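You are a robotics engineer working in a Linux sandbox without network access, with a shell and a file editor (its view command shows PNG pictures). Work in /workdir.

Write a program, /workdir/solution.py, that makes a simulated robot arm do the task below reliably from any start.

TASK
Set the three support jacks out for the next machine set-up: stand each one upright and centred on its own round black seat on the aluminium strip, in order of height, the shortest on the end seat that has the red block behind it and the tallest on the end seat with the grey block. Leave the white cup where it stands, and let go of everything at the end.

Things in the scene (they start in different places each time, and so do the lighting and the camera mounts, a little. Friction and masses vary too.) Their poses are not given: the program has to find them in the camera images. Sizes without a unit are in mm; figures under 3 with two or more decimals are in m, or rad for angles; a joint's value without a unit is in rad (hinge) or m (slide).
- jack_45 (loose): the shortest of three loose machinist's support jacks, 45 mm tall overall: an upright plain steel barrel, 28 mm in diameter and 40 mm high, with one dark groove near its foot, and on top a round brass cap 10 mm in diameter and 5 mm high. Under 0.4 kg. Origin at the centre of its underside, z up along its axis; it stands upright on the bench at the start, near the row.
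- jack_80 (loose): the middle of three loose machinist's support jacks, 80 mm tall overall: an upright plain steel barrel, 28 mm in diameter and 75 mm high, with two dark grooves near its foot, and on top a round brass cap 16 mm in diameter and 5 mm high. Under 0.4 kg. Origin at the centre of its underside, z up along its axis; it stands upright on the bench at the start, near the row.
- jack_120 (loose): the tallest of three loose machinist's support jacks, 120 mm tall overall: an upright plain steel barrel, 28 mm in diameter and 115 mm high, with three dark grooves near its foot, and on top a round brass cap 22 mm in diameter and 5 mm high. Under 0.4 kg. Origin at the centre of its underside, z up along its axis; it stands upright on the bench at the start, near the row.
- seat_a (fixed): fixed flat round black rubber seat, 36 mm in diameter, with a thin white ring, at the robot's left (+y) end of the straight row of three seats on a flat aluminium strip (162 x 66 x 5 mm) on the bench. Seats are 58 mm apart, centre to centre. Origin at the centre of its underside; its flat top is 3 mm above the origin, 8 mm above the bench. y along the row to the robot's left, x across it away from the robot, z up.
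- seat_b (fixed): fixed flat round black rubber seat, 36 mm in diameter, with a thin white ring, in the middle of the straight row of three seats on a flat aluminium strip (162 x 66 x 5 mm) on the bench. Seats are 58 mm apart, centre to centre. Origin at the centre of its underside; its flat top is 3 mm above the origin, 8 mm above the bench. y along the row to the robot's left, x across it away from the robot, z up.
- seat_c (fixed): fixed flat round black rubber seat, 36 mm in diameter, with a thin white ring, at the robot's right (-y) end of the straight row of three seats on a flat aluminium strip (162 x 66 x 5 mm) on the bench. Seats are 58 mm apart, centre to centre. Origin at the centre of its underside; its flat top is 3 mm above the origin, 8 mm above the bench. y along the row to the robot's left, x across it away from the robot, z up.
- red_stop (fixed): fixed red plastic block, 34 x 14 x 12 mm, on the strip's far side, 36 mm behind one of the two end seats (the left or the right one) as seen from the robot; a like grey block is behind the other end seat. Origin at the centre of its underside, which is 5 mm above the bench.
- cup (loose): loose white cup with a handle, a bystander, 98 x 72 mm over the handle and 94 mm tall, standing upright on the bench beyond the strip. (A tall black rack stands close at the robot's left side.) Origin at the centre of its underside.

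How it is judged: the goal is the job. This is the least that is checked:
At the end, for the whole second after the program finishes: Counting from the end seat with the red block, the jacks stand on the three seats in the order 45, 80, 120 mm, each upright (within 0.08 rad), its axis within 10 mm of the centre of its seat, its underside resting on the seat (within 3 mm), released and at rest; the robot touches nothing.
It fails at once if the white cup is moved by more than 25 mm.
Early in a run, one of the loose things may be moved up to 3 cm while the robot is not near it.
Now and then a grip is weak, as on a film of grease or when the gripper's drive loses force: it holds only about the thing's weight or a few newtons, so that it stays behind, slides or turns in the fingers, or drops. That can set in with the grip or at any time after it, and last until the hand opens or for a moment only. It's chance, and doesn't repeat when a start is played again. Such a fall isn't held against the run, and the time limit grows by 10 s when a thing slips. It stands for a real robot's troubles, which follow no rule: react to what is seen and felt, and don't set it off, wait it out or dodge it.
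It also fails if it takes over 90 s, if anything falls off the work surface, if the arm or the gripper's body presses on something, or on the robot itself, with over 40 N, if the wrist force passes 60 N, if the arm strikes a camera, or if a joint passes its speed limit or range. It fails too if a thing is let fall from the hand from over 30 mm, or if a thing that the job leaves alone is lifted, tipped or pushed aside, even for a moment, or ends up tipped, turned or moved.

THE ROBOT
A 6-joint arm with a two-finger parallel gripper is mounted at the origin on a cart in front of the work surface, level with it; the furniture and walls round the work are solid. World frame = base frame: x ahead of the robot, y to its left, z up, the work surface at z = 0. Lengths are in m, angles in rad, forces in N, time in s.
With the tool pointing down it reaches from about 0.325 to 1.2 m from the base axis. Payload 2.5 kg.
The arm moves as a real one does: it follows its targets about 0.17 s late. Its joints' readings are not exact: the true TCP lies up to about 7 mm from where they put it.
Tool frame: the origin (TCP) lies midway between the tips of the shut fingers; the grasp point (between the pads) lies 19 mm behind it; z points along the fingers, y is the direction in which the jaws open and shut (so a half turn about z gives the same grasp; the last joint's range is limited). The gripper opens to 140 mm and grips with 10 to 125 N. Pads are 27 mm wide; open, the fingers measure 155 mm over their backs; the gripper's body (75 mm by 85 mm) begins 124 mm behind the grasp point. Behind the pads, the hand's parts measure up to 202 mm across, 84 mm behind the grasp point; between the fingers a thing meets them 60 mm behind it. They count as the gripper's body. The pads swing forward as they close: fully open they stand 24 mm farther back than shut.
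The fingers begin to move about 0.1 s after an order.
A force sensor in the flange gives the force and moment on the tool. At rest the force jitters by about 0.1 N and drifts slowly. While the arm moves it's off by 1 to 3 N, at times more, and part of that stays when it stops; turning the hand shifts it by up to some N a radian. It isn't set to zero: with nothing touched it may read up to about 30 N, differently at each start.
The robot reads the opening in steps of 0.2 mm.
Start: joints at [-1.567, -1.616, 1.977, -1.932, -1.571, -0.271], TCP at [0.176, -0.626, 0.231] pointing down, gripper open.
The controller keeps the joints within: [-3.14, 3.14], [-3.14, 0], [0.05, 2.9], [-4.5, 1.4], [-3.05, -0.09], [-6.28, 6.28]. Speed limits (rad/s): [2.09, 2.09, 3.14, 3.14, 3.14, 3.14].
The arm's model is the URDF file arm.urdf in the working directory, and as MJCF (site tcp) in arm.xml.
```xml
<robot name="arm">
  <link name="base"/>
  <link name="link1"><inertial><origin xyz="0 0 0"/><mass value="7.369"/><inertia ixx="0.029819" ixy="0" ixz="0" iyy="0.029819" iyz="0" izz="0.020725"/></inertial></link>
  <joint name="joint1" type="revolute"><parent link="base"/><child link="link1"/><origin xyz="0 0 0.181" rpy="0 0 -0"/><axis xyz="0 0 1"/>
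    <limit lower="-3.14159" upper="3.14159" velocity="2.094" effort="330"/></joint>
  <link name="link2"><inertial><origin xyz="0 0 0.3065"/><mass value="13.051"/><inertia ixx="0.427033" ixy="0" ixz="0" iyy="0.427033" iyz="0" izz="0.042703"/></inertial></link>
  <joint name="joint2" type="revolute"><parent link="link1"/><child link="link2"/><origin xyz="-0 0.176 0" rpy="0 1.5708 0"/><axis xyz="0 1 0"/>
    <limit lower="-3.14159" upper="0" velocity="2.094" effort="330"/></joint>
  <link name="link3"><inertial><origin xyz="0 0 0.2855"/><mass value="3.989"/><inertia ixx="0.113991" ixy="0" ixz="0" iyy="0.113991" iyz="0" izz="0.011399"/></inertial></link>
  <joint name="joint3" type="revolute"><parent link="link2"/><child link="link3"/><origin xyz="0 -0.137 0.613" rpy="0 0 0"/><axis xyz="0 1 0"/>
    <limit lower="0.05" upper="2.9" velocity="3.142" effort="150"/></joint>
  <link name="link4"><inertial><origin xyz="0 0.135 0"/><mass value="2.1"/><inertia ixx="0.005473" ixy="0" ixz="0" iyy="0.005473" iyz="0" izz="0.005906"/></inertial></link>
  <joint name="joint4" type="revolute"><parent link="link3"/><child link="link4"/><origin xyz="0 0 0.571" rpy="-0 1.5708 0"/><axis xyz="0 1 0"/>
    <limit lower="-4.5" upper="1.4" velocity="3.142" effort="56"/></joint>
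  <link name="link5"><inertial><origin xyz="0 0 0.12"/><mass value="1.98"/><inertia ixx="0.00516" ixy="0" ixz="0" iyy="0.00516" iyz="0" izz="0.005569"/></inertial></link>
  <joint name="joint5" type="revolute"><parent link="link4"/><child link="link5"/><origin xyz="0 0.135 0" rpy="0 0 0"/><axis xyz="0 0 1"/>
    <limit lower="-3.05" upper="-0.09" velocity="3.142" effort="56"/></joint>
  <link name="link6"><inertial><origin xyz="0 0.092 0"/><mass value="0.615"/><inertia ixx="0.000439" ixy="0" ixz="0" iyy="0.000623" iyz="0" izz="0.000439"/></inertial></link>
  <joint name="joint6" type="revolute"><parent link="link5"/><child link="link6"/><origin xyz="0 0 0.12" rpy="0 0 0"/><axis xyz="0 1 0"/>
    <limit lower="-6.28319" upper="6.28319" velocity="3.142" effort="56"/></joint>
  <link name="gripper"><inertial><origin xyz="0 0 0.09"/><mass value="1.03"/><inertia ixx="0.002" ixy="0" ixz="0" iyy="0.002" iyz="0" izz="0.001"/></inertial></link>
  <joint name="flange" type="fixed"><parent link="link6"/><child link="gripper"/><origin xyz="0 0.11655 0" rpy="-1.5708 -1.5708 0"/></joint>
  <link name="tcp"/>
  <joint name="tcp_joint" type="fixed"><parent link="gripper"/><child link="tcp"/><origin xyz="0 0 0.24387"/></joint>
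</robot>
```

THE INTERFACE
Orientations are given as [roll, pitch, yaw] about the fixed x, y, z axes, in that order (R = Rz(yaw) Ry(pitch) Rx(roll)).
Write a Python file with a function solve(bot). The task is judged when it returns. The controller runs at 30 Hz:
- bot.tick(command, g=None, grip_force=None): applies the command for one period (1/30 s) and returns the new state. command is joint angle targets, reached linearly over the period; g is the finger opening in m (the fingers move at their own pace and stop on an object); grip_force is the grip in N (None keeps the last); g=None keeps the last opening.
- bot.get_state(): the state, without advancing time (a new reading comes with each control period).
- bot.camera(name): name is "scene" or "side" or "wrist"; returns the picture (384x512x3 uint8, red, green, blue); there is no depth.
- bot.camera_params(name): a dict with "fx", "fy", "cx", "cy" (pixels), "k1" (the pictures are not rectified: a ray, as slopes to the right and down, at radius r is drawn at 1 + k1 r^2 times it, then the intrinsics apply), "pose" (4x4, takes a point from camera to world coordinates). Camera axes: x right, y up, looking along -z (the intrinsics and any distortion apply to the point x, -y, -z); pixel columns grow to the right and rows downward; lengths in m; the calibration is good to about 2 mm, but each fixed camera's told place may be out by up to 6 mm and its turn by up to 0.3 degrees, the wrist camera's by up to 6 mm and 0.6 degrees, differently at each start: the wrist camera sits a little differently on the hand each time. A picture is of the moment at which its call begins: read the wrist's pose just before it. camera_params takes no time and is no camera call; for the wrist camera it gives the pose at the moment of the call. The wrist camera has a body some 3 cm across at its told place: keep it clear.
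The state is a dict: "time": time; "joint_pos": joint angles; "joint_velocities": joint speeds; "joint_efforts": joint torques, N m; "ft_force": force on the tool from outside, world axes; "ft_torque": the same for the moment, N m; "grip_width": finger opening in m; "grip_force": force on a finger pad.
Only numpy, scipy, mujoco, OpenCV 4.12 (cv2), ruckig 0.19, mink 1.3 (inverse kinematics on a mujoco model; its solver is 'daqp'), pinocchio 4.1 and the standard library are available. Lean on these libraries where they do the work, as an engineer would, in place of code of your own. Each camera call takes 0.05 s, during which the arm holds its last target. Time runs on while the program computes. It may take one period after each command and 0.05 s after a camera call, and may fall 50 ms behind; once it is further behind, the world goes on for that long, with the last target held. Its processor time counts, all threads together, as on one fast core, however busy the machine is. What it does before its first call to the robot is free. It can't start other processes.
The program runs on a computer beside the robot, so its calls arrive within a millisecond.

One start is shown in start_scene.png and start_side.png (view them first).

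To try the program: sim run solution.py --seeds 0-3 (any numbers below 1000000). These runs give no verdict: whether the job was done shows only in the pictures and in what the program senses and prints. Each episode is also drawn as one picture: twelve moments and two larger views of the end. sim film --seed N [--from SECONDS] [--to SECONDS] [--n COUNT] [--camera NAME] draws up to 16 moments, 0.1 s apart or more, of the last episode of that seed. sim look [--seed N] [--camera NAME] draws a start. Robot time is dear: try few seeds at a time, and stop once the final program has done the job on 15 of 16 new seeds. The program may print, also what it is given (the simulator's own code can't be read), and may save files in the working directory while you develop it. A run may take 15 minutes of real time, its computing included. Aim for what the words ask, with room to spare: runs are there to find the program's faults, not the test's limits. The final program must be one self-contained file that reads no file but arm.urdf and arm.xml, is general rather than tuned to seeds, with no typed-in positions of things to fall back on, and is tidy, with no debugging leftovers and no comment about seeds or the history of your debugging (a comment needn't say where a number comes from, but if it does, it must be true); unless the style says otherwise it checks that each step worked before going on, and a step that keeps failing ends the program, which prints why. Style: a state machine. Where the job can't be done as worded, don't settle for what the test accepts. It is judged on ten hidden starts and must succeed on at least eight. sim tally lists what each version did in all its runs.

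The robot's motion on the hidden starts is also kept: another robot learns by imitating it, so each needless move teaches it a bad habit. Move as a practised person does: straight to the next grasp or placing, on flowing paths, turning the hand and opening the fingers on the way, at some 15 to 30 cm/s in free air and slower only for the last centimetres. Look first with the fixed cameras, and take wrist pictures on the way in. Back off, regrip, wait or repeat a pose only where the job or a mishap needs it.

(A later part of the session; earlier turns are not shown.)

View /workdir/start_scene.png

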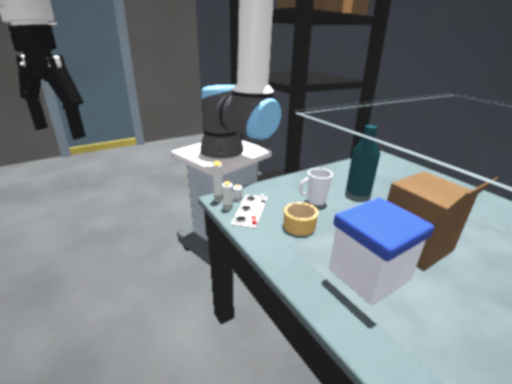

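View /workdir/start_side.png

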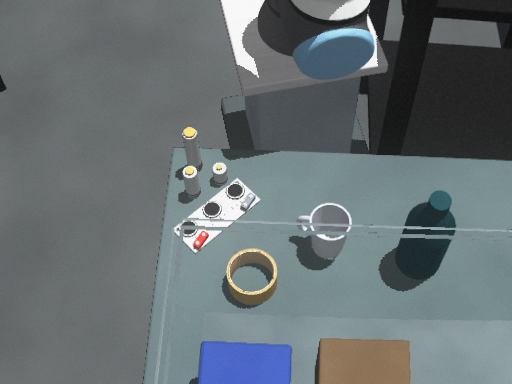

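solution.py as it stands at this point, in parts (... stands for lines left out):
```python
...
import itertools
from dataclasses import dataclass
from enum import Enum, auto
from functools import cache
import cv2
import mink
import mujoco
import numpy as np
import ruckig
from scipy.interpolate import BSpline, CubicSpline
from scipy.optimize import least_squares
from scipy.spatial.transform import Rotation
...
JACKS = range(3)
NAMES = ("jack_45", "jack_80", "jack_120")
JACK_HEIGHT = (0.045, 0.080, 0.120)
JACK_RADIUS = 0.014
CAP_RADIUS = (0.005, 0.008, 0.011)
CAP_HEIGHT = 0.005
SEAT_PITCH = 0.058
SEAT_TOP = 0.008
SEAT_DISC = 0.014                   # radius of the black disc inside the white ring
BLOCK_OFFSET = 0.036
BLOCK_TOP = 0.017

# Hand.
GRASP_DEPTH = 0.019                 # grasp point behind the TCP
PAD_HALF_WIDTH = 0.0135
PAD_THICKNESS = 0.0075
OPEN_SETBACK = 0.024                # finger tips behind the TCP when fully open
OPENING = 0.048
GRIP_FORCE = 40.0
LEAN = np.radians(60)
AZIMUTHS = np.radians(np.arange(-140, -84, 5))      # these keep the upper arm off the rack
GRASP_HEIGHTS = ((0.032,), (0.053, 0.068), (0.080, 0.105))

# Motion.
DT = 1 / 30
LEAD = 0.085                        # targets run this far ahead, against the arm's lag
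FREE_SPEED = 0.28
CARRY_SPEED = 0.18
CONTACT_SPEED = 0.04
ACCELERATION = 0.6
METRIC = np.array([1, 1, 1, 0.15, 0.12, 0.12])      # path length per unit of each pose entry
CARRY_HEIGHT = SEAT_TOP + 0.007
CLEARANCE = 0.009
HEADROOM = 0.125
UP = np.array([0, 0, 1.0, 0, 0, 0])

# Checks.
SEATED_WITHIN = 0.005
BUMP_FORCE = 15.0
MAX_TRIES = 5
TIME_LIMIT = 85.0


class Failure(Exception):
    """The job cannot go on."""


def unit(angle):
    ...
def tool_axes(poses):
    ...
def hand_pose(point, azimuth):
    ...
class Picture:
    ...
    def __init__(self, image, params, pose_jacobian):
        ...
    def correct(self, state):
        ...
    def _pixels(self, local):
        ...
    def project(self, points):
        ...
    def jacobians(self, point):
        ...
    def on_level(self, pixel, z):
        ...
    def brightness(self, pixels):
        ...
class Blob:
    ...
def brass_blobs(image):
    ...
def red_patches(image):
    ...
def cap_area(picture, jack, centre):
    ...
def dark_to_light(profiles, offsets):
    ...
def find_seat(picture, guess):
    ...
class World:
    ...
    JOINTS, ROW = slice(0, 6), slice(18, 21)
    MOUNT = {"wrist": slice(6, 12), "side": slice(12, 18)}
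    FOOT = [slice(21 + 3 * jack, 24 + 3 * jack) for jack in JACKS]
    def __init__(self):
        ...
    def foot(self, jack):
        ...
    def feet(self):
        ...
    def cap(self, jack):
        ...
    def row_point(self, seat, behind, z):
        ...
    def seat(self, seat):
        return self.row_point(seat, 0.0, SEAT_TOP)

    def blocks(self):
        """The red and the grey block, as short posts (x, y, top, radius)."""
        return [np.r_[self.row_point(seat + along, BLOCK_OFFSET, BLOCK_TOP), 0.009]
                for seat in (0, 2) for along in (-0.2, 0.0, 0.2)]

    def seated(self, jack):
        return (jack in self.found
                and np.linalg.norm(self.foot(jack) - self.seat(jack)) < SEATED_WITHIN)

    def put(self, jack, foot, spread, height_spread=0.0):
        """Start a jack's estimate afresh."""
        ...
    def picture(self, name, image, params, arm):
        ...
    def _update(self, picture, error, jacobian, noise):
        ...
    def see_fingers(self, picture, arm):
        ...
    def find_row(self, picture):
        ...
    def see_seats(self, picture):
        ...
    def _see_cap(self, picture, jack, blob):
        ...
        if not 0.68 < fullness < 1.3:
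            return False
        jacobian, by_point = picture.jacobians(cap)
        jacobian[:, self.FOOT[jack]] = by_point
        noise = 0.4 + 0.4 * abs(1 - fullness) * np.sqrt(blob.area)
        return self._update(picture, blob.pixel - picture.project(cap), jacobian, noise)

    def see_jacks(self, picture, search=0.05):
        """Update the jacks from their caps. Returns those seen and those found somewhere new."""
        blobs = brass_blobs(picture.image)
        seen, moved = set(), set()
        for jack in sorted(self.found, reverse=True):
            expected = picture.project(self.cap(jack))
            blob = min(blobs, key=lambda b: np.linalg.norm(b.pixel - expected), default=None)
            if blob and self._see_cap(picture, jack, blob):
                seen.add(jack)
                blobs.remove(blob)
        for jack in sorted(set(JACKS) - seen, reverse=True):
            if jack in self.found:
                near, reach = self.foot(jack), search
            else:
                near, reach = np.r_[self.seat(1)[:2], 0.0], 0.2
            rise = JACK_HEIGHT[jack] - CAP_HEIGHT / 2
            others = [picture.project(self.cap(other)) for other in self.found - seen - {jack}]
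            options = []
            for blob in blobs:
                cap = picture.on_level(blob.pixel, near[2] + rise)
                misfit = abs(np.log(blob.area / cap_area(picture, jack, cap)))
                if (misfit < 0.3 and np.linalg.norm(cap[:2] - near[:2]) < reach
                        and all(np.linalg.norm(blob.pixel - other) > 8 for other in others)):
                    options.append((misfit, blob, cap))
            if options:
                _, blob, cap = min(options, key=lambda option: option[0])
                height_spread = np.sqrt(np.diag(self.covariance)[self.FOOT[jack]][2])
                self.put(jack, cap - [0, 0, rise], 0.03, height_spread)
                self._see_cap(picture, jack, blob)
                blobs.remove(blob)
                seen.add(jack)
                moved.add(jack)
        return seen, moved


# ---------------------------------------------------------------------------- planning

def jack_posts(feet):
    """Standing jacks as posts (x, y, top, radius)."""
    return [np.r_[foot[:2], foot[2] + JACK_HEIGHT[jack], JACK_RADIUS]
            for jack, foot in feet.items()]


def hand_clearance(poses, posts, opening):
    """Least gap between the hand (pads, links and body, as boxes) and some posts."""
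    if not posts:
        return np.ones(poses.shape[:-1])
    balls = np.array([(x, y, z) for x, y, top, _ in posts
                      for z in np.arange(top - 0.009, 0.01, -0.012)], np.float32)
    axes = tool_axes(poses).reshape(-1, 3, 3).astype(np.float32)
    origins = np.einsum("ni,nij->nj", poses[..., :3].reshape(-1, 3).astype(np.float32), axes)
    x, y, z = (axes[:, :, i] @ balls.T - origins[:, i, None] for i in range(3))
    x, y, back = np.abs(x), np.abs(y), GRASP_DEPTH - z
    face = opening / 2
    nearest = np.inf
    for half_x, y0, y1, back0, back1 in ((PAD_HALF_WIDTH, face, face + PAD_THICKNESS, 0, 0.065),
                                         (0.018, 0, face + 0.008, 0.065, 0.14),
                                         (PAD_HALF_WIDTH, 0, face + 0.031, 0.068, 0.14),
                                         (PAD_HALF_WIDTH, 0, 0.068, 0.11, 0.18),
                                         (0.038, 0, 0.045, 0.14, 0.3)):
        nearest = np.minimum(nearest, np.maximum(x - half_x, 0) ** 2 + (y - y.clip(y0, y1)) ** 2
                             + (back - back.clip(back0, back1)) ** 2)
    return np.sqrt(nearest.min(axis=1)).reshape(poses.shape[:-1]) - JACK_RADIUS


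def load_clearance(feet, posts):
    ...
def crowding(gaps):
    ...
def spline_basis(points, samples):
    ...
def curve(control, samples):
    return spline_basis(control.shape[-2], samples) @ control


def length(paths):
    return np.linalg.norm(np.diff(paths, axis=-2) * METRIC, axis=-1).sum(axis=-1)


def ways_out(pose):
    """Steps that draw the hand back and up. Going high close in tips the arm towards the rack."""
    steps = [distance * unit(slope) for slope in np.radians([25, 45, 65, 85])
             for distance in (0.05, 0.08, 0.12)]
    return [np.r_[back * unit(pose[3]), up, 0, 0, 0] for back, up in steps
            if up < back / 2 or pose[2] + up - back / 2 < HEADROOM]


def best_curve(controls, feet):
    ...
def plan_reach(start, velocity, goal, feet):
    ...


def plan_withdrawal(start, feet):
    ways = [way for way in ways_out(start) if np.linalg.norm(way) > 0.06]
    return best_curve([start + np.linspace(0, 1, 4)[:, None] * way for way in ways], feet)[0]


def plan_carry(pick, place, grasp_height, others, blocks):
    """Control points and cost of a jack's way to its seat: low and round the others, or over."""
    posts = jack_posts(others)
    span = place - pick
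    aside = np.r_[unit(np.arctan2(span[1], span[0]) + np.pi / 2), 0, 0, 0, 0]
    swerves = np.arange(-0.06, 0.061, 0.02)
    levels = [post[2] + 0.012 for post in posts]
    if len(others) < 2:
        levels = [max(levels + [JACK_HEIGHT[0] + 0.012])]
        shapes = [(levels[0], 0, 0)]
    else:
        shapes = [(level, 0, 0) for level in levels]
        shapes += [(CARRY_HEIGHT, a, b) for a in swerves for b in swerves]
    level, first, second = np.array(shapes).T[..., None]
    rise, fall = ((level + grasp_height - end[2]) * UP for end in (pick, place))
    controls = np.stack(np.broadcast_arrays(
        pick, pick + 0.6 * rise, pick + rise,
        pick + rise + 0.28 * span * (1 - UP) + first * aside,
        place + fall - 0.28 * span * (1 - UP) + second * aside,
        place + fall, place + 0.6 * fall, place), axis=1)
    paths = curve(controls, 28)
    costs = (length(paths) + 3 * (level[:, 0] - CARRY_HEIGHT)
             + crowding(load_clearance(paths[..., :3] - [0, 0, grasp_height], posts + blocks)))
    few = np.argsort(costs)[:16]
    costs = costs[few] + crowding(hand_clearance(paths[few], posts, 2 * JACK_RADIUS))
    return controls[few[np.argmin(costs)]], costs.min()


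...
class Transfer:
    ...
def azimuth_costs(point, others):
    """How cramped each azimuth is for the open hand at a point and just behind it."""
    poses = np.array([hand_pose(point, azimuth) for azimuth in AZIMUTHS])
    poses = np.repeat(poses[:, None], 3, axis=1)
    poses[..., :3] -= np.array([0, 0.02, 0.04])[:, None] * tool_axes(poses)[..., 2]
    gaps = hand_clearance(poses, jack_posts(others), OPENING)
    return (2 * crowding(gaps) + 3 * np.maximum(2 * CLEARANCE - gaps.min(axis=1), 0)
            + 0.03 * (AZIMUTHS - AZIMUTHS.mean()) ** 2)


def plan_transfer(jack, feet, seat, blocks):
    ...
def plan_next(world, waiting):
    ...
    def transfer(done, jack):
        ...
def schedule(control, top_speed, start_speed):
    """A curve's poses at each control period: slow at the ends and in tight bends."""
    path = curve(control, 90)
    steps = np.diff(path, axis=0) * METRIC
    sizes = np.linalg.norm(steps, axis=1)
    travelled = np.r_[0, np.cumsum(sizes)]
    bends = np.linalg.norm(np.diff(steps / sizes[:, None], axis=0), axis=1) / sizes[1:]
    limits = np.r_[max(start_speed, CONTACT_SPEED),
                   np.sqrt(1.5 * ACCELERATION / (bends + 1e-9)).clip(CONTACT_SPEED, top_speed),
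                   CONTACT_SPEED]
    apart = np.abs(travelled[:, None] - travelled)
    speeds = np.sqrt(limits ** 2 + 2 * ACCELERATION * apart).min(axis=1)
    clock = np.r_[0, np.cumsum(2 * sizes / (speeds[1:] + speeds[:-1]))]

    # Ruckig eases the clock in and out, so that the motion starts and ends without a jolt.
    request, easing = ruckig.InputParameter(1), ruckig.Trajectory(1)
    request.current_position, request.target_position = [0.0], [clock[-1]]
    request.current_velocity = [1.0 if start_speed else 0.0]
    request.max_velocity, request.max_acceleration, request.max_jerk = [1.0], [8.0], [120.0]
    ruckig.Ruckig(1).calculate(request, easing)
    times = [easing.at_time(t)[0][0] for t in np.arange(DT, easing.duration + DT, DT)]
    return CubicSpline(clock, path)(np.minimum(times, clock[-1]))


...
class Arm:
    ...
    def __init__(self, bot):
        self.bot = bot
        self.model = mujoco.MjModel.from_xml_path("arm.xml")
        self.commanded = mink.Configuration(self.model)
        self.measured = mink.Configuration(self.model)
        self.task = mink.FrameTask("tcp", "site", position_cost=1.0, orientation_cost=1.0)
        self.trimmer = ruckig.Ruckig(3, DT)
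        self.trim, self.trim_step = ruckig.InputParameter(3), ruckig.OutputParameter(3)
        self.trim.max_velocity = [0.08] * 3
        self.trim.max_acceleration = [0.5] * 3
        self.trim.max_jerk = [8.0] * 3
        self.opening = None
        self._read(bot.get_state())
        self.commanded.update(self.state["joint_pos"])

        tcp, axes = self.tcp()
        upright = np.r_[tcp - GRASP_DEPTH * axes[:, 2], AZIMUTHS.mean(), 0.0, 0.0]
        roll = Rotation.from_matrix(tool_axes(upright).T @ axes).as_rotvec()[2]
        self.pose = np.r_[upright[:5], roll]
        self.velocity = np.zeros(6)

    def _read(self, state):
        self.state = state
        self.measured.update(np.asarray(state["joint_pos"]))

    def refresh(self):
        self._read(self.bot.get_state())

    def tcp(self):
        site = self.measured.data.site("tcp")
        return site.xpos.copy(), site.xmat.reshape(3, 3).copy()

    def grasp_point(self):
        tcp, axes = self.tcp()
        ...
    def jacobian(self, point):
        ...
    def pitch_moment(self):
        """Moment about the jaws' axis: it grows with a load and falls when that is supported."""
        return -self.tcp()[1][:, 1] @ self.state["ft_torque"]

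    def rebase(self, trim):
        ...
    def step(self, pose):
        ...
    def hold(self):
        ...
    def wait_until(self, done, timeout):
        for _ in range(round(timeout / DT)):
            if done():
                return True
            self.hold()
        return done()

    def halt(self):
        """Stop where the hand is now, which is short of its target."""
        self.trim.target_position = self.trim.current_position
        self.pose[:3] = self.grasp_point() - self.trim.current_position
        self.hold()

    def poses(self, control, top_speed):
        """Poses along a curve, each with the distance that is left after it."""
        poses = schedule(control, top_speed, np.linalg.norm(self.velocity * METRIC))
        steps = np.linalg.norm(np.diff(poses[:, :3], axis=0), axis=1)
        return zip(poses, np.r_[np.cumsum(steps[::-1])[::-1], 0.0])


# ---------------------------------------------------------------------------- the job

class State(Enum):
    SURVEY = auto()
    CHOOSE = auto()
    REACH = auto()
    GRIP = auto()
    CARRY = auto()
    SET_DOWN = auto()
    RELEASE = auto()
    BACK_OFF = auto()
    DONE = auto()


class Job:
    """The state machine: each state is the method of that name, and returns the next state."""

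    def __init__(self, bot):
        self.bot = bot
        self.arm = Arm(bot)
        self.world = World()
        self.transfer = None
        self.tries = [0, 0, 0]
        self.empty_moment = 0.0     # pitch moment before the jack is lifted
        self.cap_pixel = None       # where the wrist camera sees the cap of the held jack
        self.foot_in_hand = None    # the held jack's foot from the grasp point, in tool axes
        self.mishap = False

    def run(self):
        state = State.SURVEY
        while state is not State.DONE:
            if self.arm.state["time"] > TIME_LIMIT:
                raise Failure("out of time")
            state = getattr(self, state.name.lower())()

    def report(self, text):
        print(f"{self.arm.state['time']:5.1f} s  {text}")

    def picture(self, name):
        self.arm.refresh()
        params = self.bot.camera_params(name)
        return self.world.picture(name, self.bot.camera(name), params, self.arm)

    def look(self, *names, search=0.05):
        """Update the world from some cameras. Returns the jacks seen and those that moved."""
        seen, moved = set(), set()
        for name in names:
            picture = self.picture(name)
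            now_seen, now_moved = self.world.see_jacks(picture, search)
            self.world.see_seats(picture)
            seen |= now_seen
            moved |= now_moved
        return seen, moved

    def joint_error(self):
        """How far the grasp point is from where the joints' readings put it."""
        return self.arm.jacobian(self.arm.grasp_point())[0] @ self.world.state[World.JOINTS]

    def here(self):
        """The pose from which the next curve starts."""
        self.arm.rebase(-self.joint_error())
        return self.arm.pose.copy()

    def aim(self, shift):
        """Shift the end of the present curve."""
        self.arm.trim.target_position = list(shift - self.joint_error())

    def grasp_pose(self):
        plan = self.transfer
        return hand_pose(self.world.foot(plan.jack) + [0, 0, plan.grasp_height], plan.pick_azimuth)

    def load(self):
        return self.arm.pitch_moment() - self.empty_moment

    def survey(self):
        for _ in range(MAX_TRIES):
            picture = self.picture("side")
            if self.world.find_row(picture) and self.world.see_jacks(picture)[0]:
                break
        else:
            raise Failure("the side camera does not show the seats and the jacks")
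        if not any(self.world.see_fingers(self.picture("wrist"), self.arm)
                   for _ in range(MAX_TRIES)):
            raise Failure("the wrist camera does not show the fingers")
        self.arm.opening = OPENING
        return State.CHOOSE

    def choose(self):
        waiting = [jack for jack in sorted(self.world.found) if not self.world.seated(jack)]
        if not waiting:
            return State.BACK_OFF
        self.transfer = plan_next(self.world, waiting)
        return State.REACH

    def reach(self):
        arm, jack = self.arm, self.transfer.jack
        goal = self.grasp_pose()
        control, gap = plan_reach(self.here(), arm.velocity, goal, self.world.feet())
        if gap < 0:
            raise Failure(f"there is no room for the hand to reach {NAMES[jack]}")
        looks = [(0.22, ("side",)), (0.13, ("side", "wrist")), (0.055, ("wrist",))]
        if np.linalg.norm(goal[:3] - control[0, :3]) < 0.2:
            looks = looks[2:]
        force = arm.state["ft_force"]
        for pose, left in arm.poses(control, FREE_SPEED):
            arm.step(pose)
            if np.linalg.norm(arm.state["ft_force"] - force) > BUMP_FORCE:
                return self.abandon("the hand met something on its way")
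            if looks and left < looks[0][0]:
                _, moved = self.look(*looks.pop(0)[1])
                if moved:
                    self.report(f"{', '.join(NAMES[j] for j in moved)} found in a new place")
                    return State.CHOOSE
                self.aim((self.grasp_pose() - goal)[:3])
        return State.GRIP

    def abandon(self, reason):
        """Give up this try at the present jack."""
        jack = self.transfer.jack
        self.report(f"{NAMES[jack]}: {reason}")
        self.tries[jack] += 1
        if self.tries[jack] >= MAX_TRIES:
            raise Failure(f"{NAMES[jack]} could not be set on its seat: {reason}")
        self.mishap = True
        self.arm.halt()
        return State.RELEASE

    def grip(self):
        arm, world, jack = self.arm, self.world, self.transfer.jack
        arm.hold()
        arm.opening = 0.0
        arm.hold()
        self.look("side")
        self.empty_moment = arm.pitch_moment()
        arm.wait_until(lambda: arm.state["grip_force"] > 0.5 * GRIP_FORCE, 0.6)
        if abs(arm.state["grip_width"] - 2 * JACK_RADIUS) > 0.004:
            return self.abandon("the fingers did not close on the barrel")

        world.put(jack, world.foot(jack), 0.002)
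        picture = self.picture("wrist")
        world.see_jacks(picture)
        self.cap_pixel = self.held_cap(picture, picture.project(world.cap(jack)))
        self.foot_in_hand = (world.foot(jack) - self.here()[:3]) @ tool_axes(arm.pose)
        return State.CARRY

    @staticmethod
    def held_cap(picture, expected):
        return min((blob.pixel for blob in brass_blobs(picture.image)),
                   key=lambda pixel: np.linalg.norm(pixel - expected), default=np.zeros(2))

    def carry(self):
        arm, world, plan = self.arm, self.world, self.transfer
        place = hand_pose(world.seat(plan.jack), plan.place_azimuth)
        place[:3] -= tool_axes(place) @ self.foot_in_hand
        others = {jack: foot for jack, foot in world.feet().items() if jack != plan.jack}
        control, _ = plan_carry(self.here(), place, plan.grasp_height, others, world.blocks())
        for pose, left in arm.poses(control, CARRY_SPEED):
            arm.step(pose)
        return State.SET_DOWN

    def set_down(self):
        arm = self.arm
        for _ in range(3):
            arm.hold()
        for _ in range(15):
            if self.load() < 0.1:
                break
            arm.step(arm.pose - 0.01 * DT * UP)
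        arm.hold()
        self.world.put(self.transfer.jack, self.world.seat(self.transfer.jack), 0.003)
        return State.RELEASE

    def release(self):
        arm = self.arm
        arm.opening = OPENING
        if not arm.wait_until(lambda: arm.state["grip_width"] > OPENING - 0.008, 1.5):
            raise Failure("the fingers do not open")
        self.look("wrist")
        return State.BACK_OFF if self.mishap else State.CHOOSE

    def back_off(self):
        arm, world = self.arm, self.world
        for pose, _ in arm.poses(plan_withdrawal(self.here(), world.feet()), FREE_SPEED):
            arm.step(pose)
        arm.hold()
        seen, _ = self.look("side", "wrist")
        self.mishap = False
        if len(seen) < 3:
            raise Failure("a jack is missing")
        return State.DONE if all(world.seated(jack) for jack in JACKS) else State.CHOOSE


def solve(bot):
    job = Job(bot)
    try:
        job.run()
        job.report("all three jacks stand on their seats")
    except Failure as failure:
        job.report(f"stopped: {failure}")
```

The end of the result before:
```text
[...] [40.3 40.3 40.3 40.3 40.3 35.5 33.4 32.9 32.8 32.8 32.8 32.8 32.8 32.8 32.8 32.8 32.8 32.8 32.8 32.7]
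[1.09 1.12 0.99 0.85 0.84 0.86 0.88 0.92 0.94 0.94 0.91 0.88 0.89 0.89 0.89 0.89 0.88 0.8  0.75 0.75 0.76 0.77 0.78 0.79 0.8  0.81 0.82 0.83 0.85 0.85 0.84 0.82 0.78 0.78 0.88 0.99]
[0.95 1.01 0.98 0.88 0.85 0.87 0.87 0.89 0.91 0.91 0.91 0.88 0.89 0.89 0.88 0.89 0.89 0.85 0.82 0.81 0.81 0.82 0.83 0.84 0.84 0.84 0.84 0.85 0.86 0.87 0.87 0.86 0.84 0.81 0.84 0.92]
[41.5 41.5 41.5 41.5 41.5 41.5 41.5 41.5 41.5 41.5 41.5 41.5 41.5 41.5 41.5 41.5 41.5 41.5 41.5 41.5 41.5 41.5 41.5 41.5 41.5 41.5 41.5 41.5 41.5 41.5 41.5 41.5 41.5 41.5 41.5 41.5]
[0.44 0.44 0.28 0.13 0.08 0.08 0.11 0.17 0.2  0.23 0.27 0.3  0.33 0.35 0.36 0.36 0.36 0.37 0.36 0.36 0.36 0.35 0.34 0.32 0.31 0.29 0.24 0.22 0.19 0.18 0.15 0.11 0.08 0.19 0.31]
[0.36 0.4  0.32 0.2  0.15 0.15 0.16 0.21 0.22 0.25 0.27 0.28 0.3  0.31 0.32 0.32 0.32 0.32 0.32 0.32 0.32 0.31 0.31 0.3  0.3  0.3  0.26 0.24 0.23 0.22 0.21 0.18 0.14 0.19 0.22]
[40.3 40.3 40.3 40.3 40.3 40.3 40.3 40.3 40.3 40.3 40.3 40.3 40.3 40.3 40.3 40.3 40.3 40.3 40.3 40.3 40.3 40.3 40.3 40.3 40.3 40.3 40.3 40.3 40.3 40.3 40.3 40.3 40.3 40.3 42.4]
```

```bash
cd /workdir; python - <<'E'
s=open('solution.py').read()
def rep(a,b):
    global s
    assert s.count(a)==1,(s.count(a),a); s=s.replace(a,b)
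def between(a,b,new):
    global s
    i=s.index(a);j=s.index(b,i);s=s[:i]+new+s[j:]

rep("GRIP_FORCE = 40.0","GRIP_FORCE = 25.0")
rep("AZIMUTHS = np.radians(np.arange(-140, -84, 5))      # these keep the upper arm off the rack","AZIMUTHS = np.radians(np.arange(-150, -74, 5))")
rep("BLOCK_OFFSET = 0.036\n","STRIP_TOP = 0.005\nSTRIP_MARGIN = 0.022                # from the line of seats to the strip's near edge\nBLOCK_OFFSET = 0.036\n")
rep("# Motion.\n",'''# Arm. It must stay on its own side of an upright plane: the face of the rack, as measured in
# camera pictures of the cell.
SHOULDER_HEIGHT, SHOULDER_OFFSET, WRIST_OFFSET = 0.181, 0.176, 0.174
UPPER_ARM, FOREARM, WRIST_LINK, HAND_LENGTH = 0.613, 0.571, 0.120, 0.360
UPPER_ARM_RADIUS = 0.06
KEEP_OUT_BEARING, KEEP_OUT_DISTANCE = np.radians(75), 0.17
HAND_INERTIA = 0.24                 # wrist moment per unit of the TCP's acceleration

# Motion.
''')
rep("HEADROOM = 0.125\n","")
rep("CARRY_SPEED = 0.18","CARRY_SPEED = 0.17")
rep("CONTACT_SPEED = 0.04\n","CONTACT_SPEED = 0.04\nTOUCH_SPEED = 0.005\nTOUCH_GAP = 0.0012                  # a jack is felt down from this far above its seat\n")
rep("BUMP_FORCE = 15.0\n","BUMP_FORCE = 15.0\nSLIP_PIXELS = 2.5\nNO_LOAD = 0.08                      # wrist moment under which a jack counts as supported\n")

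# ---- perception
between("    def see_jacks","# ---------------------------------------------------------------------------- planning",'''    def see_jacks(self, picture, sought=(), reach=0.05):
        """Update the jacks from their caps, and search for the sought ones if they are not there.

        Returns the jacks seen where they were expected and those found somewhere else.
        """
        blobs = brass_blobs(picture.image)
        seen, moved = set(), set()
        for jack in sorted(self.found, reverse=True):
            expected = picture.project(self.cap(jack))
            blob = min(blobs, key=lambda b: np.linalg.norm(b.pixel - expected), default=None)
            if blob and self._see_cap(picture, jack, blob):
                seen.add(jack)
                blobs.remove(blob)
        for jack in sorted(set(sought) - seen, reverse=True):
            known = jack in self.found
            near = self.foot(jack) if known else np.r_[self.seat(1)[:2], 0.0]
            rise = np.array([0, 0, JACK_HEIGHT[jack] - CAP_HEIGHT / 2])
            options = []
            for blob in blobs:
                cap = picture.on_level(blob.pixel, near[2] + rise[2])
                misfit = abs(np.log(blob.area / cap_area(picture, jack, cap)))
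                if (misfit < 0.3 and np.linalg.norm(cap - rise - near) < (reach if known else 0.2)
                        and not any(self._part_of_cap(picture, other, blob)
                                    for other in self.found - seen - {jack})):
                    options.append((misfit, blob, cap - rise))
            if options:
                _, blob, foot = min(options, key=lambda option: option[0])
                height_spread = np.sqrt(np.diag(self.covariance)[self.FOOT[jack]][2])
                self.put(jack, foot, 0.03, height_spread)
                self._see_cap(picture, jack, blob)
                blobs.remove(blob)
                (seen if known and np.linalg.norm(foot - near) < 0.004 else moved).add(jack)
        return seen, moved

    def _part_of_cap(self, picture, jack, blob):
        cap = self.cap(jack)
        width = np.sqrt(cap_area(picture, jack, cap))
        return np.linalg.norm(blob.pixel - picture.project(cap)) < 0.7 * width


''')
rep('''    def seated(self, jack):''','''    def over_strip(self, point):
        """Whether a jack at this point would overlap the strip."""
        x, y, yaw = self.state[self.ROW]
        return (point[:2] - [x, y]) @ unit(yaw) > -STRIP_MARGIN - JACK_RADIUS

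    def seated(self, jack):''')

# ---- planning
rep("def hand_clearance(poses, posts, opening):",'''def arm_clearance(poses):
    """Gap between the upper arm and the keep-out plane."""
    along = tool_axes(poses)[..., 2]
    wrist = poses[..., :3] - (HAND_LENGTH - GRASP_DEPTH) * along
    pan = (np.arctan2(wrist[..., 1], wrist[..., 0])
           - np.arcsin(WRIST_OFFSET / np.linalg.norm(wrist[..., :2], axis=-1)))
    link_angle = np.arctan2(np.sum(along[..., :2] * unit(pan), axis=-1), -along[..., 2])
    out = np.sum(wrist[..., :2] * unit(pan), axis=-1) - WRIST_LINK * np.cos(link_angle)
    up = wrist[..., 2] - SHOULDER_HEIGHT - WRIST_LINK * np.sin(link_angle)
    span = np.hypot(out, up)
    cosine = (UPPER_ARM ** 2 + span ** 2 - FOREARM ** 2) / (2 * UPPER_ARM * span)
    rise = np.arctan2(up, out) + np.arccos(cosine.clip(-1, 1))
    bearing = KEEP_OUT_BEARING - pan
    towards = np.cos(rise) * np.cos(bearing)
    # The shoulder itself passes under the rack's shelves.
    nearest = SHOULDER_OFFSET * np.sin(bearing) + np.maximum(0.09 * towards, UPPER_ARM * towards)
    return KEEP_OUT_DISTANCE - UPPER_ARM_RADIUS - nearest


def clearance(poses, posts, opening):
    return np.minimum(hand_clearance(poses, posts, opening), arm_clearance(poses))


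def hand_clearance(poses, posts, opening):''')
between("def ways_out","def plan_carry",'''def ways_out(pose, least=0.0):
    """Steps that draw the hand back and up."""
    return [distance * np.r_[np.cos(slope) * unit(pose[3]), np.sin(slope), 0, 0, 0]
            for slope in np.radians([25, 45, 65, 85])
            for distance in (0.05, 0.08, 0.12) if distance > least]


def best_curve(controls, feet):
    """The shortest of some curves that keeps the open hand clear of the jacks, and its gap."""
    controls = np.array(controls)
    paths = curve(controls, 24)
    gaps = clearance(paths, jack_posts(feet), OPENING)
    best = np.argmin(length(paths) + crowding(gaps))
    return controls[best], gaps[best].min()


def plan_reach(start, velocity, goal, feet):
    """Control points of the open hand's way to a grasp, and the least gap on that way."""
    distance = np.linalg.norm(goal[:3] - start[:3])
    far = distance > 0.25
    moving = np.linalg.norm(velocity * METRIC) > CONTACT_SPEED
    if moving:
        exits = [velocity * 0.2]
    elif far:
        exits = [(goal - start) * [0.3, 0.3, 0.1, 0.45, 0.45, 0.45]]
    else:
        exits = ways_out(start)
    controls = [[start, start + out / 2, start + out, goal + way, goal + way / 2, goal]
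                for out in exits for way in ways_out(goal, 0.1 if far else 0.0)]
    if distance < 0.05 and not moving:
        controls.append(np.linspace(start, goal, 6))
    return best_curve(controls, feet)


def plan_withdrawal(start, feet):
    controls = [np.linspace(start, start + way, 4) for way in ways_out(start, 0.06)]
    return best_curve(controls, feet)[0]


''')
rep("crowding(hand_clearance(paths[few], posts, 2 * JACK_RADIUS))","crowding(clearance(paths[few], posts, 2 * JACK_RADIUS))")
rep("    gaps = hand_clearance(poses, jack_posts(others), OPENING)\n    return (2","    gaps = clearance(poses, jack_posts(others), OPENING)\n    return (2")
rep('''    steps = np.diff(path, axis=0) * METRIC
    sizes''','''    if length(path) < 0.0005:
        return path[-1:]
    steps = np.diff(path, axis=0) * METRIC
    sizes''')
rep("request.current_velocity = [1.0 if start_speed else 0.0]","request.current_velocity = [1.0 if start_speed > CONTACT_SPEED else 0.0]")

# ---- arm
rep('''        self._read(bot.get_state())
        self.commanded.update''','''        self.state = bot.get_state()
        self.tcp_velocity = self.tcp_acceleration = np.zeros(3)
        self.measured.update(self.state["joint_pos"])
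        self.commanded.update''')
between("    def _read","    def tcp(self)",'''    def _read(self, state):
        self.measured.update(state["joint_pos"])
        velocity = self.jacobian(self.tcp()[0])[0] @ state["joint_velocities"]
        self.tcp_acceleration = (velocity - self.tcp_velocity) / (state["time"] - self.state["time"])
        self.tcp_velocity, self.state = velocity, state

''')
rep('''        return -self.tcp()[1][:, 1] @ self.state["ft_torque"]''','''        axes = self.tcp()[1]
        return (-axes[:, 1] @ self.state["ft_torque"]
                - HAND_INERTIA * axes[:, 0] @ self.tcp_acceleration)''')
between("    def halt","    def poses",'''    def halt(self):
        """Stop where the hand is now, which is short of its target."""
        self.trim.target_position = self.trim.current_position
        self.pose[:3] = self.grasp_point() - self.trim.current_position
        self.hold()

''')

# ---- job
between("class State(Enum)","def solve(bot)",'''class State(Enum):
    SURVEY = auto()
    CHOOSE = auto()
    REACH = auto()
    GRIP = auto()
    CARRY = auto()
    SET_DOWN = auto()
    RELEASE = auto()
    REFIND = auto()
    FINISH = auto()
    DONE = auto()


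class Job:
    """The state machine: each state is the method of that name, and returns the next state."""

    def __init__(self, bot):
        self.bot = bot
        self.arm = Arm(bot)
        self.world = World()
        self.transfer = None
        self.grips = [0, 0, 0]
        self.hidden = set()         # jacks that the last side picture did not show
        self.empty_moment = 0.0     # pitch moment before the jack is lifted
        self.cap_pixel = None       # where the wrist camera sees the cap of the held jack
        self.foot_in_hand = None    # the held jack's foot from the grasp point, in tool axes
        self.drop = 0.0             # how far the held jack is from touching down
        self.mishap = False

    def run(self):
        state = State.SURVEY
        while state is not State.DONE:
            if self.arm.state["time"] > TIME_LIMIT:
                raise Failure("out of time")
            state = getattr(self, state.name.lower())()

    def report(self, text):
        print(f"{self.arm.state['time']:5.1f} s  {text}")

    def note_mishap(self, what):
        self.report(f"{NAMES[self.transfer.jack]}: {what}")
        self.mishap = True

    def picture(self, name):
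        params = self.bot.camera_params(name)
        return self.world.picture(name, self.bot.camera(name), params, self.arm)

    def look(self, *names, reach=0.05):
        """Update the world from some cameras. Returns the jacks seen and those that moved."""
        seen, moved = set(), set()
        for name in names:
            # From the wrist, glimpses of other things pass for caps too easily to search freely.
            sought = JACKS if name == "side" else [jack for jack in self.hidden
                                                   if not self.world.seated(jack)]
            picture = self.picture(name)
            in_place, elsewhere = self.world.see_jacks(picture, sought, reach)
            self.world.see_seats(picture)
            seen |= in_place | elsewhere
            moved |= elsewhere
            if name == "side":
                self.hidden = set(JACKS) - in_place - elsewhere
        return seen, moved

    def joint_error(self):
        """How far the grasp point is from where the joints' readings put it."""
        return self.arm.jacobian(self.arm.grasp_point())[0] @ self.world.state[World.JOINTS]

    def here(self):
        """The pose from which the next curve starts."""
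        self.arm.rebase(-self.joint_error())
        return self.arm.pose.copy()

    def aim(self, shift):
        """Shift the end of the present curve."""
        self.arm.trim.target_position = list(shift - self.joint_error())

    def grasp_pose(self):
        plan = self.transfer
        return hand_pose(self.world.foot(plan.jack) + [0, 0, plan.grasp_height], plan.pick_azimuth)

    def load(self):
        return self.arm.pitch_moment() - self.empty_moment

    def held_foot(self):
        return self.arm.grasp_point() + self.joint_error() + self.arm.tcp()[1] @ self.foot_in_hand

    @staticmethod
    def nearest_cap(picture, expected):
        return min((blob.pixel for blob in brass_blobs(picture.image)),
                   key=lambda pixel: np.linalg.norm(pixel - expected), default=np.zeros(2))

    def slide(self):
        """How far the held jack has slid since it was last looked at; 0 if it has not."""
        picture = self.picture("wrist")
        pixel = self.nearest_cap(picture, self.cap_pixel)
        shift = np.linalg.norm(pixel - self.cap_pixel)
        if shift < SLIP_PIXELS:
            return 0.0
        cap = self.held_foot() + [0, 0, JACK_HEIGHT[self.transfer.jack]]
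        slide = shift / np.linalg.norm(picture.jacobians(cap)[1][:, 2])
        self.cap_pixel = pixel
        self.foot_in_hand -= slide * self.arm.tcp()[1][2]
        return slide

    def withdraw(self):
        for pose, _ in self.arm.poses(plan_withdrawal(self.here(), self.world.feet()), FREE_SPEED):
            self.arm.step(pose)

    def survey(self):
        """Find the seats and the jacks, and the wrist camera's place on the hand."""
        for _ in range(MAX_TRIES):
            picture = self.picture("side")
            if self.world.find_row(picture) and any(self.world.see_jacks(picture, JACKS)):
                break
        else:
            raise Failure("the side camera does not show the seats and the jacks")
        self.hidden = set(JACKS) - self.world.found
        if not any(self.world.see_fingers(self.picture("wrist"), self.arm)
                   for _ in range(MAX_TRIES)):
            raise Failure("the wrist camera does not show the fingers")
        self.arm.opening = OPENING
        return State.CHOOSE

    def choose(self):
        waiting = [jack for jack in sorted(self.world.found) if not self.world.seated(jack)]
        if not waiting:
            return State.FINISH
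        self.transfer = plan_next(self.world, waiting)
        return State.REACH

    def reach(self):
        """Bring the open fingers round the jack, correcting the aim from pictures on the way."""
        arm, jack = self.arm, self.transfer.jack
        goal = self.grasp_pose()
        control, gap = plan_reach(self.here(), arm.velocity, goal, self.world.feet())
        if gap < CLEARANCE / 3 and np.linalg.norm(arm.velocity * METRIC) > CONTACT_SPEED:
            arm.halt()
            return State.REACH
        if gap < -CLEARANCE / 2:
            raise Failure(f"there is no room for the hand to reach {NAMES[jack]}")
        distance = np.linalg.norm(goal[:3] - control[0, :3])
        looks = [(left, names) for left, names in ((0.22, ["side"]), (0.13, ["side", "wrist"]))
                 if distance > left + 0.04] + [(0.055, ["wrist"])]
        force = arm.state["ft_force"]
        for pose, left in arm.poses(control, FREE_SPEED):
            arm.step(pose)
            if np.linalg.norm(arm.state["ft_force"] - force) > BUMP_FORCE:
                self.count_try()
                self.note_mishap("the hand met something on its way")
                arm.halt()
                self.withdraw()
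                return State.REFIND
            if looks and left < looks[0][0]:
                seen, moved = self.look(*looks.pop(0)[1])
                if jack not in seen and not looks:
                    moved |= self.look("side")[1]
                if moved:
                    self.report(f"{', '.join(NAMES[j] for j in moved)} found in a new place")
                    return State.CHOOSE
                self.aim((self.grasp_pose() - goal)[:3])
        return State.GRIP

    def count_try(self):
        jack = self.transfer.jack
        self.grips[jack] += 1
        if self.grips[jack] > MAX_TRIES:
            raise Failure(f"{NAMES[jack]} is not on its seat after {MAX_TRIES} tries")

    def grip(self):
        """Close on the barrel, and note how the jack sits in the hand."""
        arm, world, jack = self.arm, self.world, self.transfer.jack
        self.count_try()
        arm.hold()
        arm.opening = 0.0
        arm.hold()
        self.look("side")
        arm.hold()
        self.empty_moment = arm.pitch_moment()
        closed = arm.wait_until(lambda: arm.state["grip_force"] > GRIP_FORCE / 2, 0.5)
        if not closed or abs(arm.state["grip_width"] - 2 * JACK_RADIUS) > 0.007:
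            self.note_mishap("the fingers did not close firmly on the barrel")
            return State.RELEASE

        world.put(jack, world.foot(jack), 0.002)
        picture = self.picture("wrist")
        world.see_jacks(picture)
        self.cap_pixel = self.nearest_cap(picture, picture.project(world.cap(jack)))
        self.foot_in_hand = (world.foot(jack) - self.here()[:3]) @ tool_axes(arm.pose)
        return State.CARRY

    def carry(self):
        """Take the jack to just above its seat, watching its weight and its cap for a slip."""
        arm, world, plan = self.arm, self.world, self.transfer
        place = hand_pose(world.seat(plan.jack) + [0, 0, TOUCH_GAP], plan.place_azimuth)
        place[:3] -= tool_axes(place) @ self.foot_in_hand
        others = {jack: foot for jack, foot in world.feet().items() if jack != plan.jack}
        control, _ = plan_carry(self.here(), place, plan.grasp_height, others, world.blocks())
        lift_off = self.held_foot()[2] + 0.003
        loads, next_look, slid = [], 0.0, 0.0
        self.drop = 0.0
        for pose, left in arm.poses(control, CARRY_SPEED):
            arm.step(pose)
            foot, load = self.held_foot(), self.load()
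            if not loads and foot[2] < lift_off:
                continue
            loads.append(load)
            weight = np.median(loads)
            if np.linalg.norm(foot[:2] - world.seat(plan.jack)[:2]) < SEATED_WITHIN / 2 > left:
                if load < NO_LOAD:
                    break
                continue
            odd = abs(load - weight) > 0.07 + 0.2 * weight or arm.state["grip_force"] < GRIP_FORCE / 2
            if not odd and arm.state["time"] < next_look:
                continue
            next_look = arm.state["time"] + 0.45
            if slide := self.slide():
                slid += slide
                # Over the strip's edges there is no level place short of the seat.
                if world.over_strip(foot) and foot[2] - slide > SEAT_TOP + 0.002:
                    self.aim(np.array([0, 0, slid]))
                    next_look = arm.state["time"] + 0.1
                    continue
                self.note_mishap("it slips in the fingers")
                arm.halt()
                self.drop = foot[2] - slide - (SEAT_TOP if world.over_strip(foot) else 0.0)
                break
        return State.SET_DOWN

    def set_down(self):
        """Lower the jack until its weight is off the hand."""
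        arm = self.arm
        arm.hold()
        arm.hold()
        while self.load() > NO_LOAD:
            if self.drop < -0.008:
                self.note_mishap("no touch-down was felt")
                break
            step = DT * np.clip((self.drop - TOUCH_GAP) / 0.15, TOUCH_SPEED, CARRY_SPEED)
            arm.step(arm.pose - step * UP)
            self.drop -= step
        if self.mishap:
            self.world.put(self.transfer.jack, self.held_foot() * [1, 1, 0], 0.01)
        else:
            self.world.put(self.transfer.jack, self.world.seat(self.transfer.jack), 0.003)
        return State.RELEASE

    def release(self):
        """Open the fingers, and see that the jack stands where it was put."""
        arm, jack = self.arm, self.transfer.jack
        arm.opening = OPENING
        arm.halt()
        if not self.mishap:
            self.look("side")
        if not arm.wait_until(lambda: arm.state["grip_width"] > OPENING - 0.008, 1.5):
            raise Failure("the fingers do not open")
        if not self.mishap and jack not in self.look("wrist")[0] and jack in self.hidden:
            self.note_mishap("it is not to be seen on its seat")
        return State.REFIND if self.mishap else State.CHOOSE

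    def refind(self):
        """After a mishap, find the jack with both cameras, which agree only if it stands."""
        world, jack = self.world, self.transfer.jack
        self.mishap = False
        guess = world.foot(jack)
        for attempt in range(3):
            if attempt:
                self.withdraw()
            self.arm.wait_until(lambda: False, 0.2)
            world.put(jack, np.r_[guess[:2], STRIP_TOP], 0.012, 0.004)
            if all(jack in self.look(name, reach=0.1)[0] for name in ("side", "wrist")):
                foot = world.foot(jack)
                levels = np.array([0, STRIP_TOP, SEAT_TOP] if world.over_strip(foot) else [0])
                foot[2] = levels[np.argmin(np.abs(levels - foot[2]))]
                world.put(jack, foot, 0.002)
                return State.CHOOSE
        raise Failure(f"{NAMES[jack]} no longer stands upright in view")

    def finish(self):
        """Draw the hand back and check the whole row."""
        confirmed = set()
        for _ in range(2):
            self.withdraw()
            confirmed |= self.look("side", "wrist")[0]
            if not all(self.world.seated(jack) for jack in self.world.found):
                return State.CHOOSE
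            if confirmed == set(JACKS):
                return State.DONE
        missing = ", ".join(NAMES[jack] for jack in JACKS if jack not in confirmed)
        raise Failure(f"not to be seen standing: {missing}")


''')
open('solution.py','w').write(s)
E
sed -i 's/st = bot.tick(q, g, f); L.append((cur\[0\], np.array(q), st, job.arm.pose.copy(), job.load(), job.arm.grasp_point())); return st/return bot.tick(q, g, f)/; s/^    for st in State:/    step0 = job.arm.step\n    def step(p):\n        step0(p); a = job.arm; L.append((cur[0], a.commanded.q, a.state, a.pose.copy(), job.load(), a.grasp_point()))\n    job.arm.step = step\n    for st in State:/' wrap.txt
python - <<'E'
import numpy as np,solution as S,ex3
n=np.array([.259,.966,0]);rng=np.random.default_rng(0)
ex3.cfg.update(np.array([-1.496,-1.243,1.7,-1.147,-1.238,-2.879]))
for _ in range(8):
    p=np.r_[rng.uniform([.3,-.33,.03],[.45,-.2,.2]),np.radians(rng.uniform(-150,-75)),S.LEAN,0]
    for _ in range(4):q=ex3.ik(np.r_[p[:3]+.019*S.tool_axes(p)[:,2],p[3:]])
    d=ex3.cfg.data;a=d.xpos[2];v=d.xmat[2].reshape(3,3)[:,2];print(round(.11-max((a+v*s)@n for s in (.09,.613)),4),S.arm_clearance(p).round(4),q.round(2))
E
python off3.py 180 > o.txt; grep '!!!' o.txt; grep -o 'rack.*' o.txt | sort -k2 -n | head -5; tail -1 o.txt; head -12 o.txt
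```

```text
0.0868 0.0868 [-1.64 -1.45  2.51 -1.84 -0.79 -2.53]
0.0179 0.0179 [-1.18 -1.37  2.09 -1.3  -1.16 -2.89]
-0.1223 -0.1223 [-1.71 -1.92  2.54 -1.37 -0.82 -2.57]
0.057 0.0569 [-1.5  -1.51  2.24 -1.47 -0.83 -2.59]
0.0462 0.0462 [-1.36 -1.37  2.23 -1.51 -0.98 -2.74]
0.0622 0.0622 [-1.45 -1.36  2.06 -1.24 -1.3  -2.98]
0.0142 0.0142 [-1.13 -1.3   1.85 -1.08 -1.39 -3.04]
0.0439 0.0439 [-1.42 -1.52  2.24 -1.37 -0.99 -2.75]
44 (2, 0, 1) 1 j2 h80 az-120>-120 gap 9/18/8 lift 15 (31,0ms 2.5 1.5) | j1 h53 az-140>-140 gap 9/13/20 lift 15 (9,4ms 1.6 1.0) | j0 h32 az-100>-140 gap 4/10/12 lift 15 (1,4ms 1.5 1.6) rack 47 !!!
57 (2, 0, 1) -1 j2 h105 az-115>-115 gap 9/24/4 lift 92 (31,0ms 2.5 1.9) | j0 h32 az-85>-85 gap 9/2/6 lift 15 (9,4ms 1.3 1.3) | j1 h53 az-140>-140 gap 9/3/8 lift 15 (3,4ms 1.7 1.2) rack 39 !!!
59 (2, 1, 0) -1 j2 h80 az-150>-130 gap 4/1/9 lift 15 (31,0ms 2.6 1.5) | j1 h53 az-90>-80 gap 9/11/9 lift 15 (9,4ms 1.3 1.1) | j0 h32 az-140>-140 gap 9/9/12 lift 15 (1,4ms 1.8 1.4) rack 29 !!!
107 (2, 1, 0) -1 j1 h53 az-105>-105 gap 9/24/35 lift 15 (31,0ms 2.6 0.9) | j2 h105 az-115>-115 gap 9/10/6 lift 15 (10,4ms 1.6 1.4) | j0 h32 az-150>-145 gap 9/4/11 lift 15 (2,4ms 1.3 1.5) rack 47 !!!
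153 (2, 0, 1) -1 j2 h105 az-115>-115 gap 9/14/2 lift 15 (31,0ms 2.5 1.4) | j0 h32 az-90>-90 gap 9/17/13 lift 15 (9,4ms 1.3 1.0) | j1 h53 az-135>-135 gap 8/10/16 lift 15 (3,4ms 1.6 1.1) rack 41 !!!
178 (2, 1, 0) 1 j2 h105 az-90>-90 gap 9/15/4 lift 15 (31,0ms 2.5 1.5) | j1 h68 az-125>-140 gap 9/13/29 lift 14 (10,4ms 1.6 1.0) | j0 h32 az-135>-140 gap 8/13/12 lift 15 (1,4ms 1.2 0.9) rack 39 !!!
rack 20 
rack 21 
rack 21 
rack 23 
rack 25 
0.012962962962962963
0 (0, 1, 2) 1 j1 h53 az-90>-105 gap 9/10/22 lift 15 (110,1ms 2.6 1.1) | j2 h105 az-110>-110 gap 9/15/10 lift 15 (9,4ms 1.4 1.3) | j0 h32 az-140>-140 gap 8/15/13 lift 15 (1,4ms 1.7 1.2) rack 47 
1 (0, 1, 2) -1 j1 h53 az-95>-105 gap 9/16/29 lift 15 (32,0ms 2.6 1.0) | j2 h105 az-115>-115 gap 9/27/12 lift 15 (9,4ms 1.4 0.9) | j0 h32 az-85>-80 gap 9/10/12 lift 15 (1,4ms 1.3 1.4) rack 36 
2 (0, 2, 1) 1 j2 h80 az-85>-85 gap 9/15/12 lift 15 (32,0ms 2.6 1.1) | j1 h53 az-140>-140 gap 9/11/27 lift 14 (10,4ms 1.9 1.0) | j0 h32 az-140>-140 gap 9/14/12 lift 15 (1,4ms 1.2 1.2) rack 34 
3 (0, 2, 1) -1 j2 h105 az-115>-115 gap 9/19/9 lift 15 (31,0ms 2.5 1.1) | j0 h32 az-115>-115 gap 9/13/13 lift 14 (9,4ms 1.2 1.4) | j1 h53 az-145>-145 gap 8/5/9 lift 15 (3,4ms 1.6 1.2) rack 47 
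4 (1, 0, 2) 1 j2 h105 az-115>-115 gap 9/28/11 lift 15 (32,0ms 2.6 1.3) | j1 h53 az-140>-140 gap 8/13/12 lift 15 (9,4ms 1.7 1.3) | j0 h32 az-140>-140 gap 9/11/13 lift 15 (1,4ms 1.1 1.1) rack 47 
5 (1, 0, 2) -1 j2 h105 az-115>-115 gap 9/27/13 lift 15 (31,0ms 2.6 0.9) | j0 h32 az-105>-105 gap 9/22/12 lift 15 (9,4ms 1.2 1.0) | j1 h53 az-95>-95 gap 8/11/25 lift 15 (3,4ms 1.5 1.2) rack 43 
6 (1, 2, 0) 1 j2 h80 az-115>-115 gap 9/25/12 lift 15 (31,0ms 2.5 1.0) | j1 h53 az-140>-140 gap 8/14/21 lift 15 (9,4ms 1.7 1.2) | j0 h32 az-125>-140 gap 9/17/12 lift 15 (1,4ms 1.2 0.9) rack 47 
7 (1, 2, 0) -1 j2 h80 az-105>-105 gap 9/26/9 lift 15 (32,0ms 2.5 1.1) | j1 h53 az-95>-85 gap 9/12/15 lift 15 (9,4ms 1.4 1.2) | j0 h32 az-135>-135 gap 9/5/9 lift 15 (1,4ms 1.7 1.4) rack 35 
8 (2, 0, 1) 1 j2 h80 az-125>-125 gap 9/15/12 lift 15 (31,0ms 2.5 1.5) | j1 h68 az-115>-140 gap 9/13/11 lift 15 (9,4ms 1.5 1.1) | j0 h32 az-130>-140 gap 9/9/12 lift 15 (1,4ms 1.1 1.2) rack 47 
9 (2, 0, 1) -1 j2 h105 az-115>-115 gap 9/21/9 lift 15 (31,0ms 2.5 1.4) | j0 h32 az-85>-85 gap 9/15/12 lift 15 (9,4ms 1.3 1.1) | j1 h53 az-135>-135 gap 8/7/12 lift 15 (3,4ms 1.6 1.1) rack 38 
10 (2, 1, 0) 1 j1 h53 az-105>-105 gap 9/24/31 lift 15 (33,0ms 2.6 1.0) | j2 h80 az-85>-85 gap 8/11/12 lift 15 (9,4ms 1.5 1.4) | j0 h32 az-135>-145 gap 9/17/13 lift 15 (1,4ms 1.9 0.9) rack 33 
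11 (2, 1, 0) -1 j2 h80 az-110>-110 gap 9/23/9 lift 15 (31,0ms 2.5 1.4) | j1 h53 az-85>-85 gap 9/16/26 lift 15 (9,4ms 1.2 0.9) | j0 h32 az-135>-135 gap 9/7/13 lift 15 (1,4ms 1.7 1.4) rack 34
```

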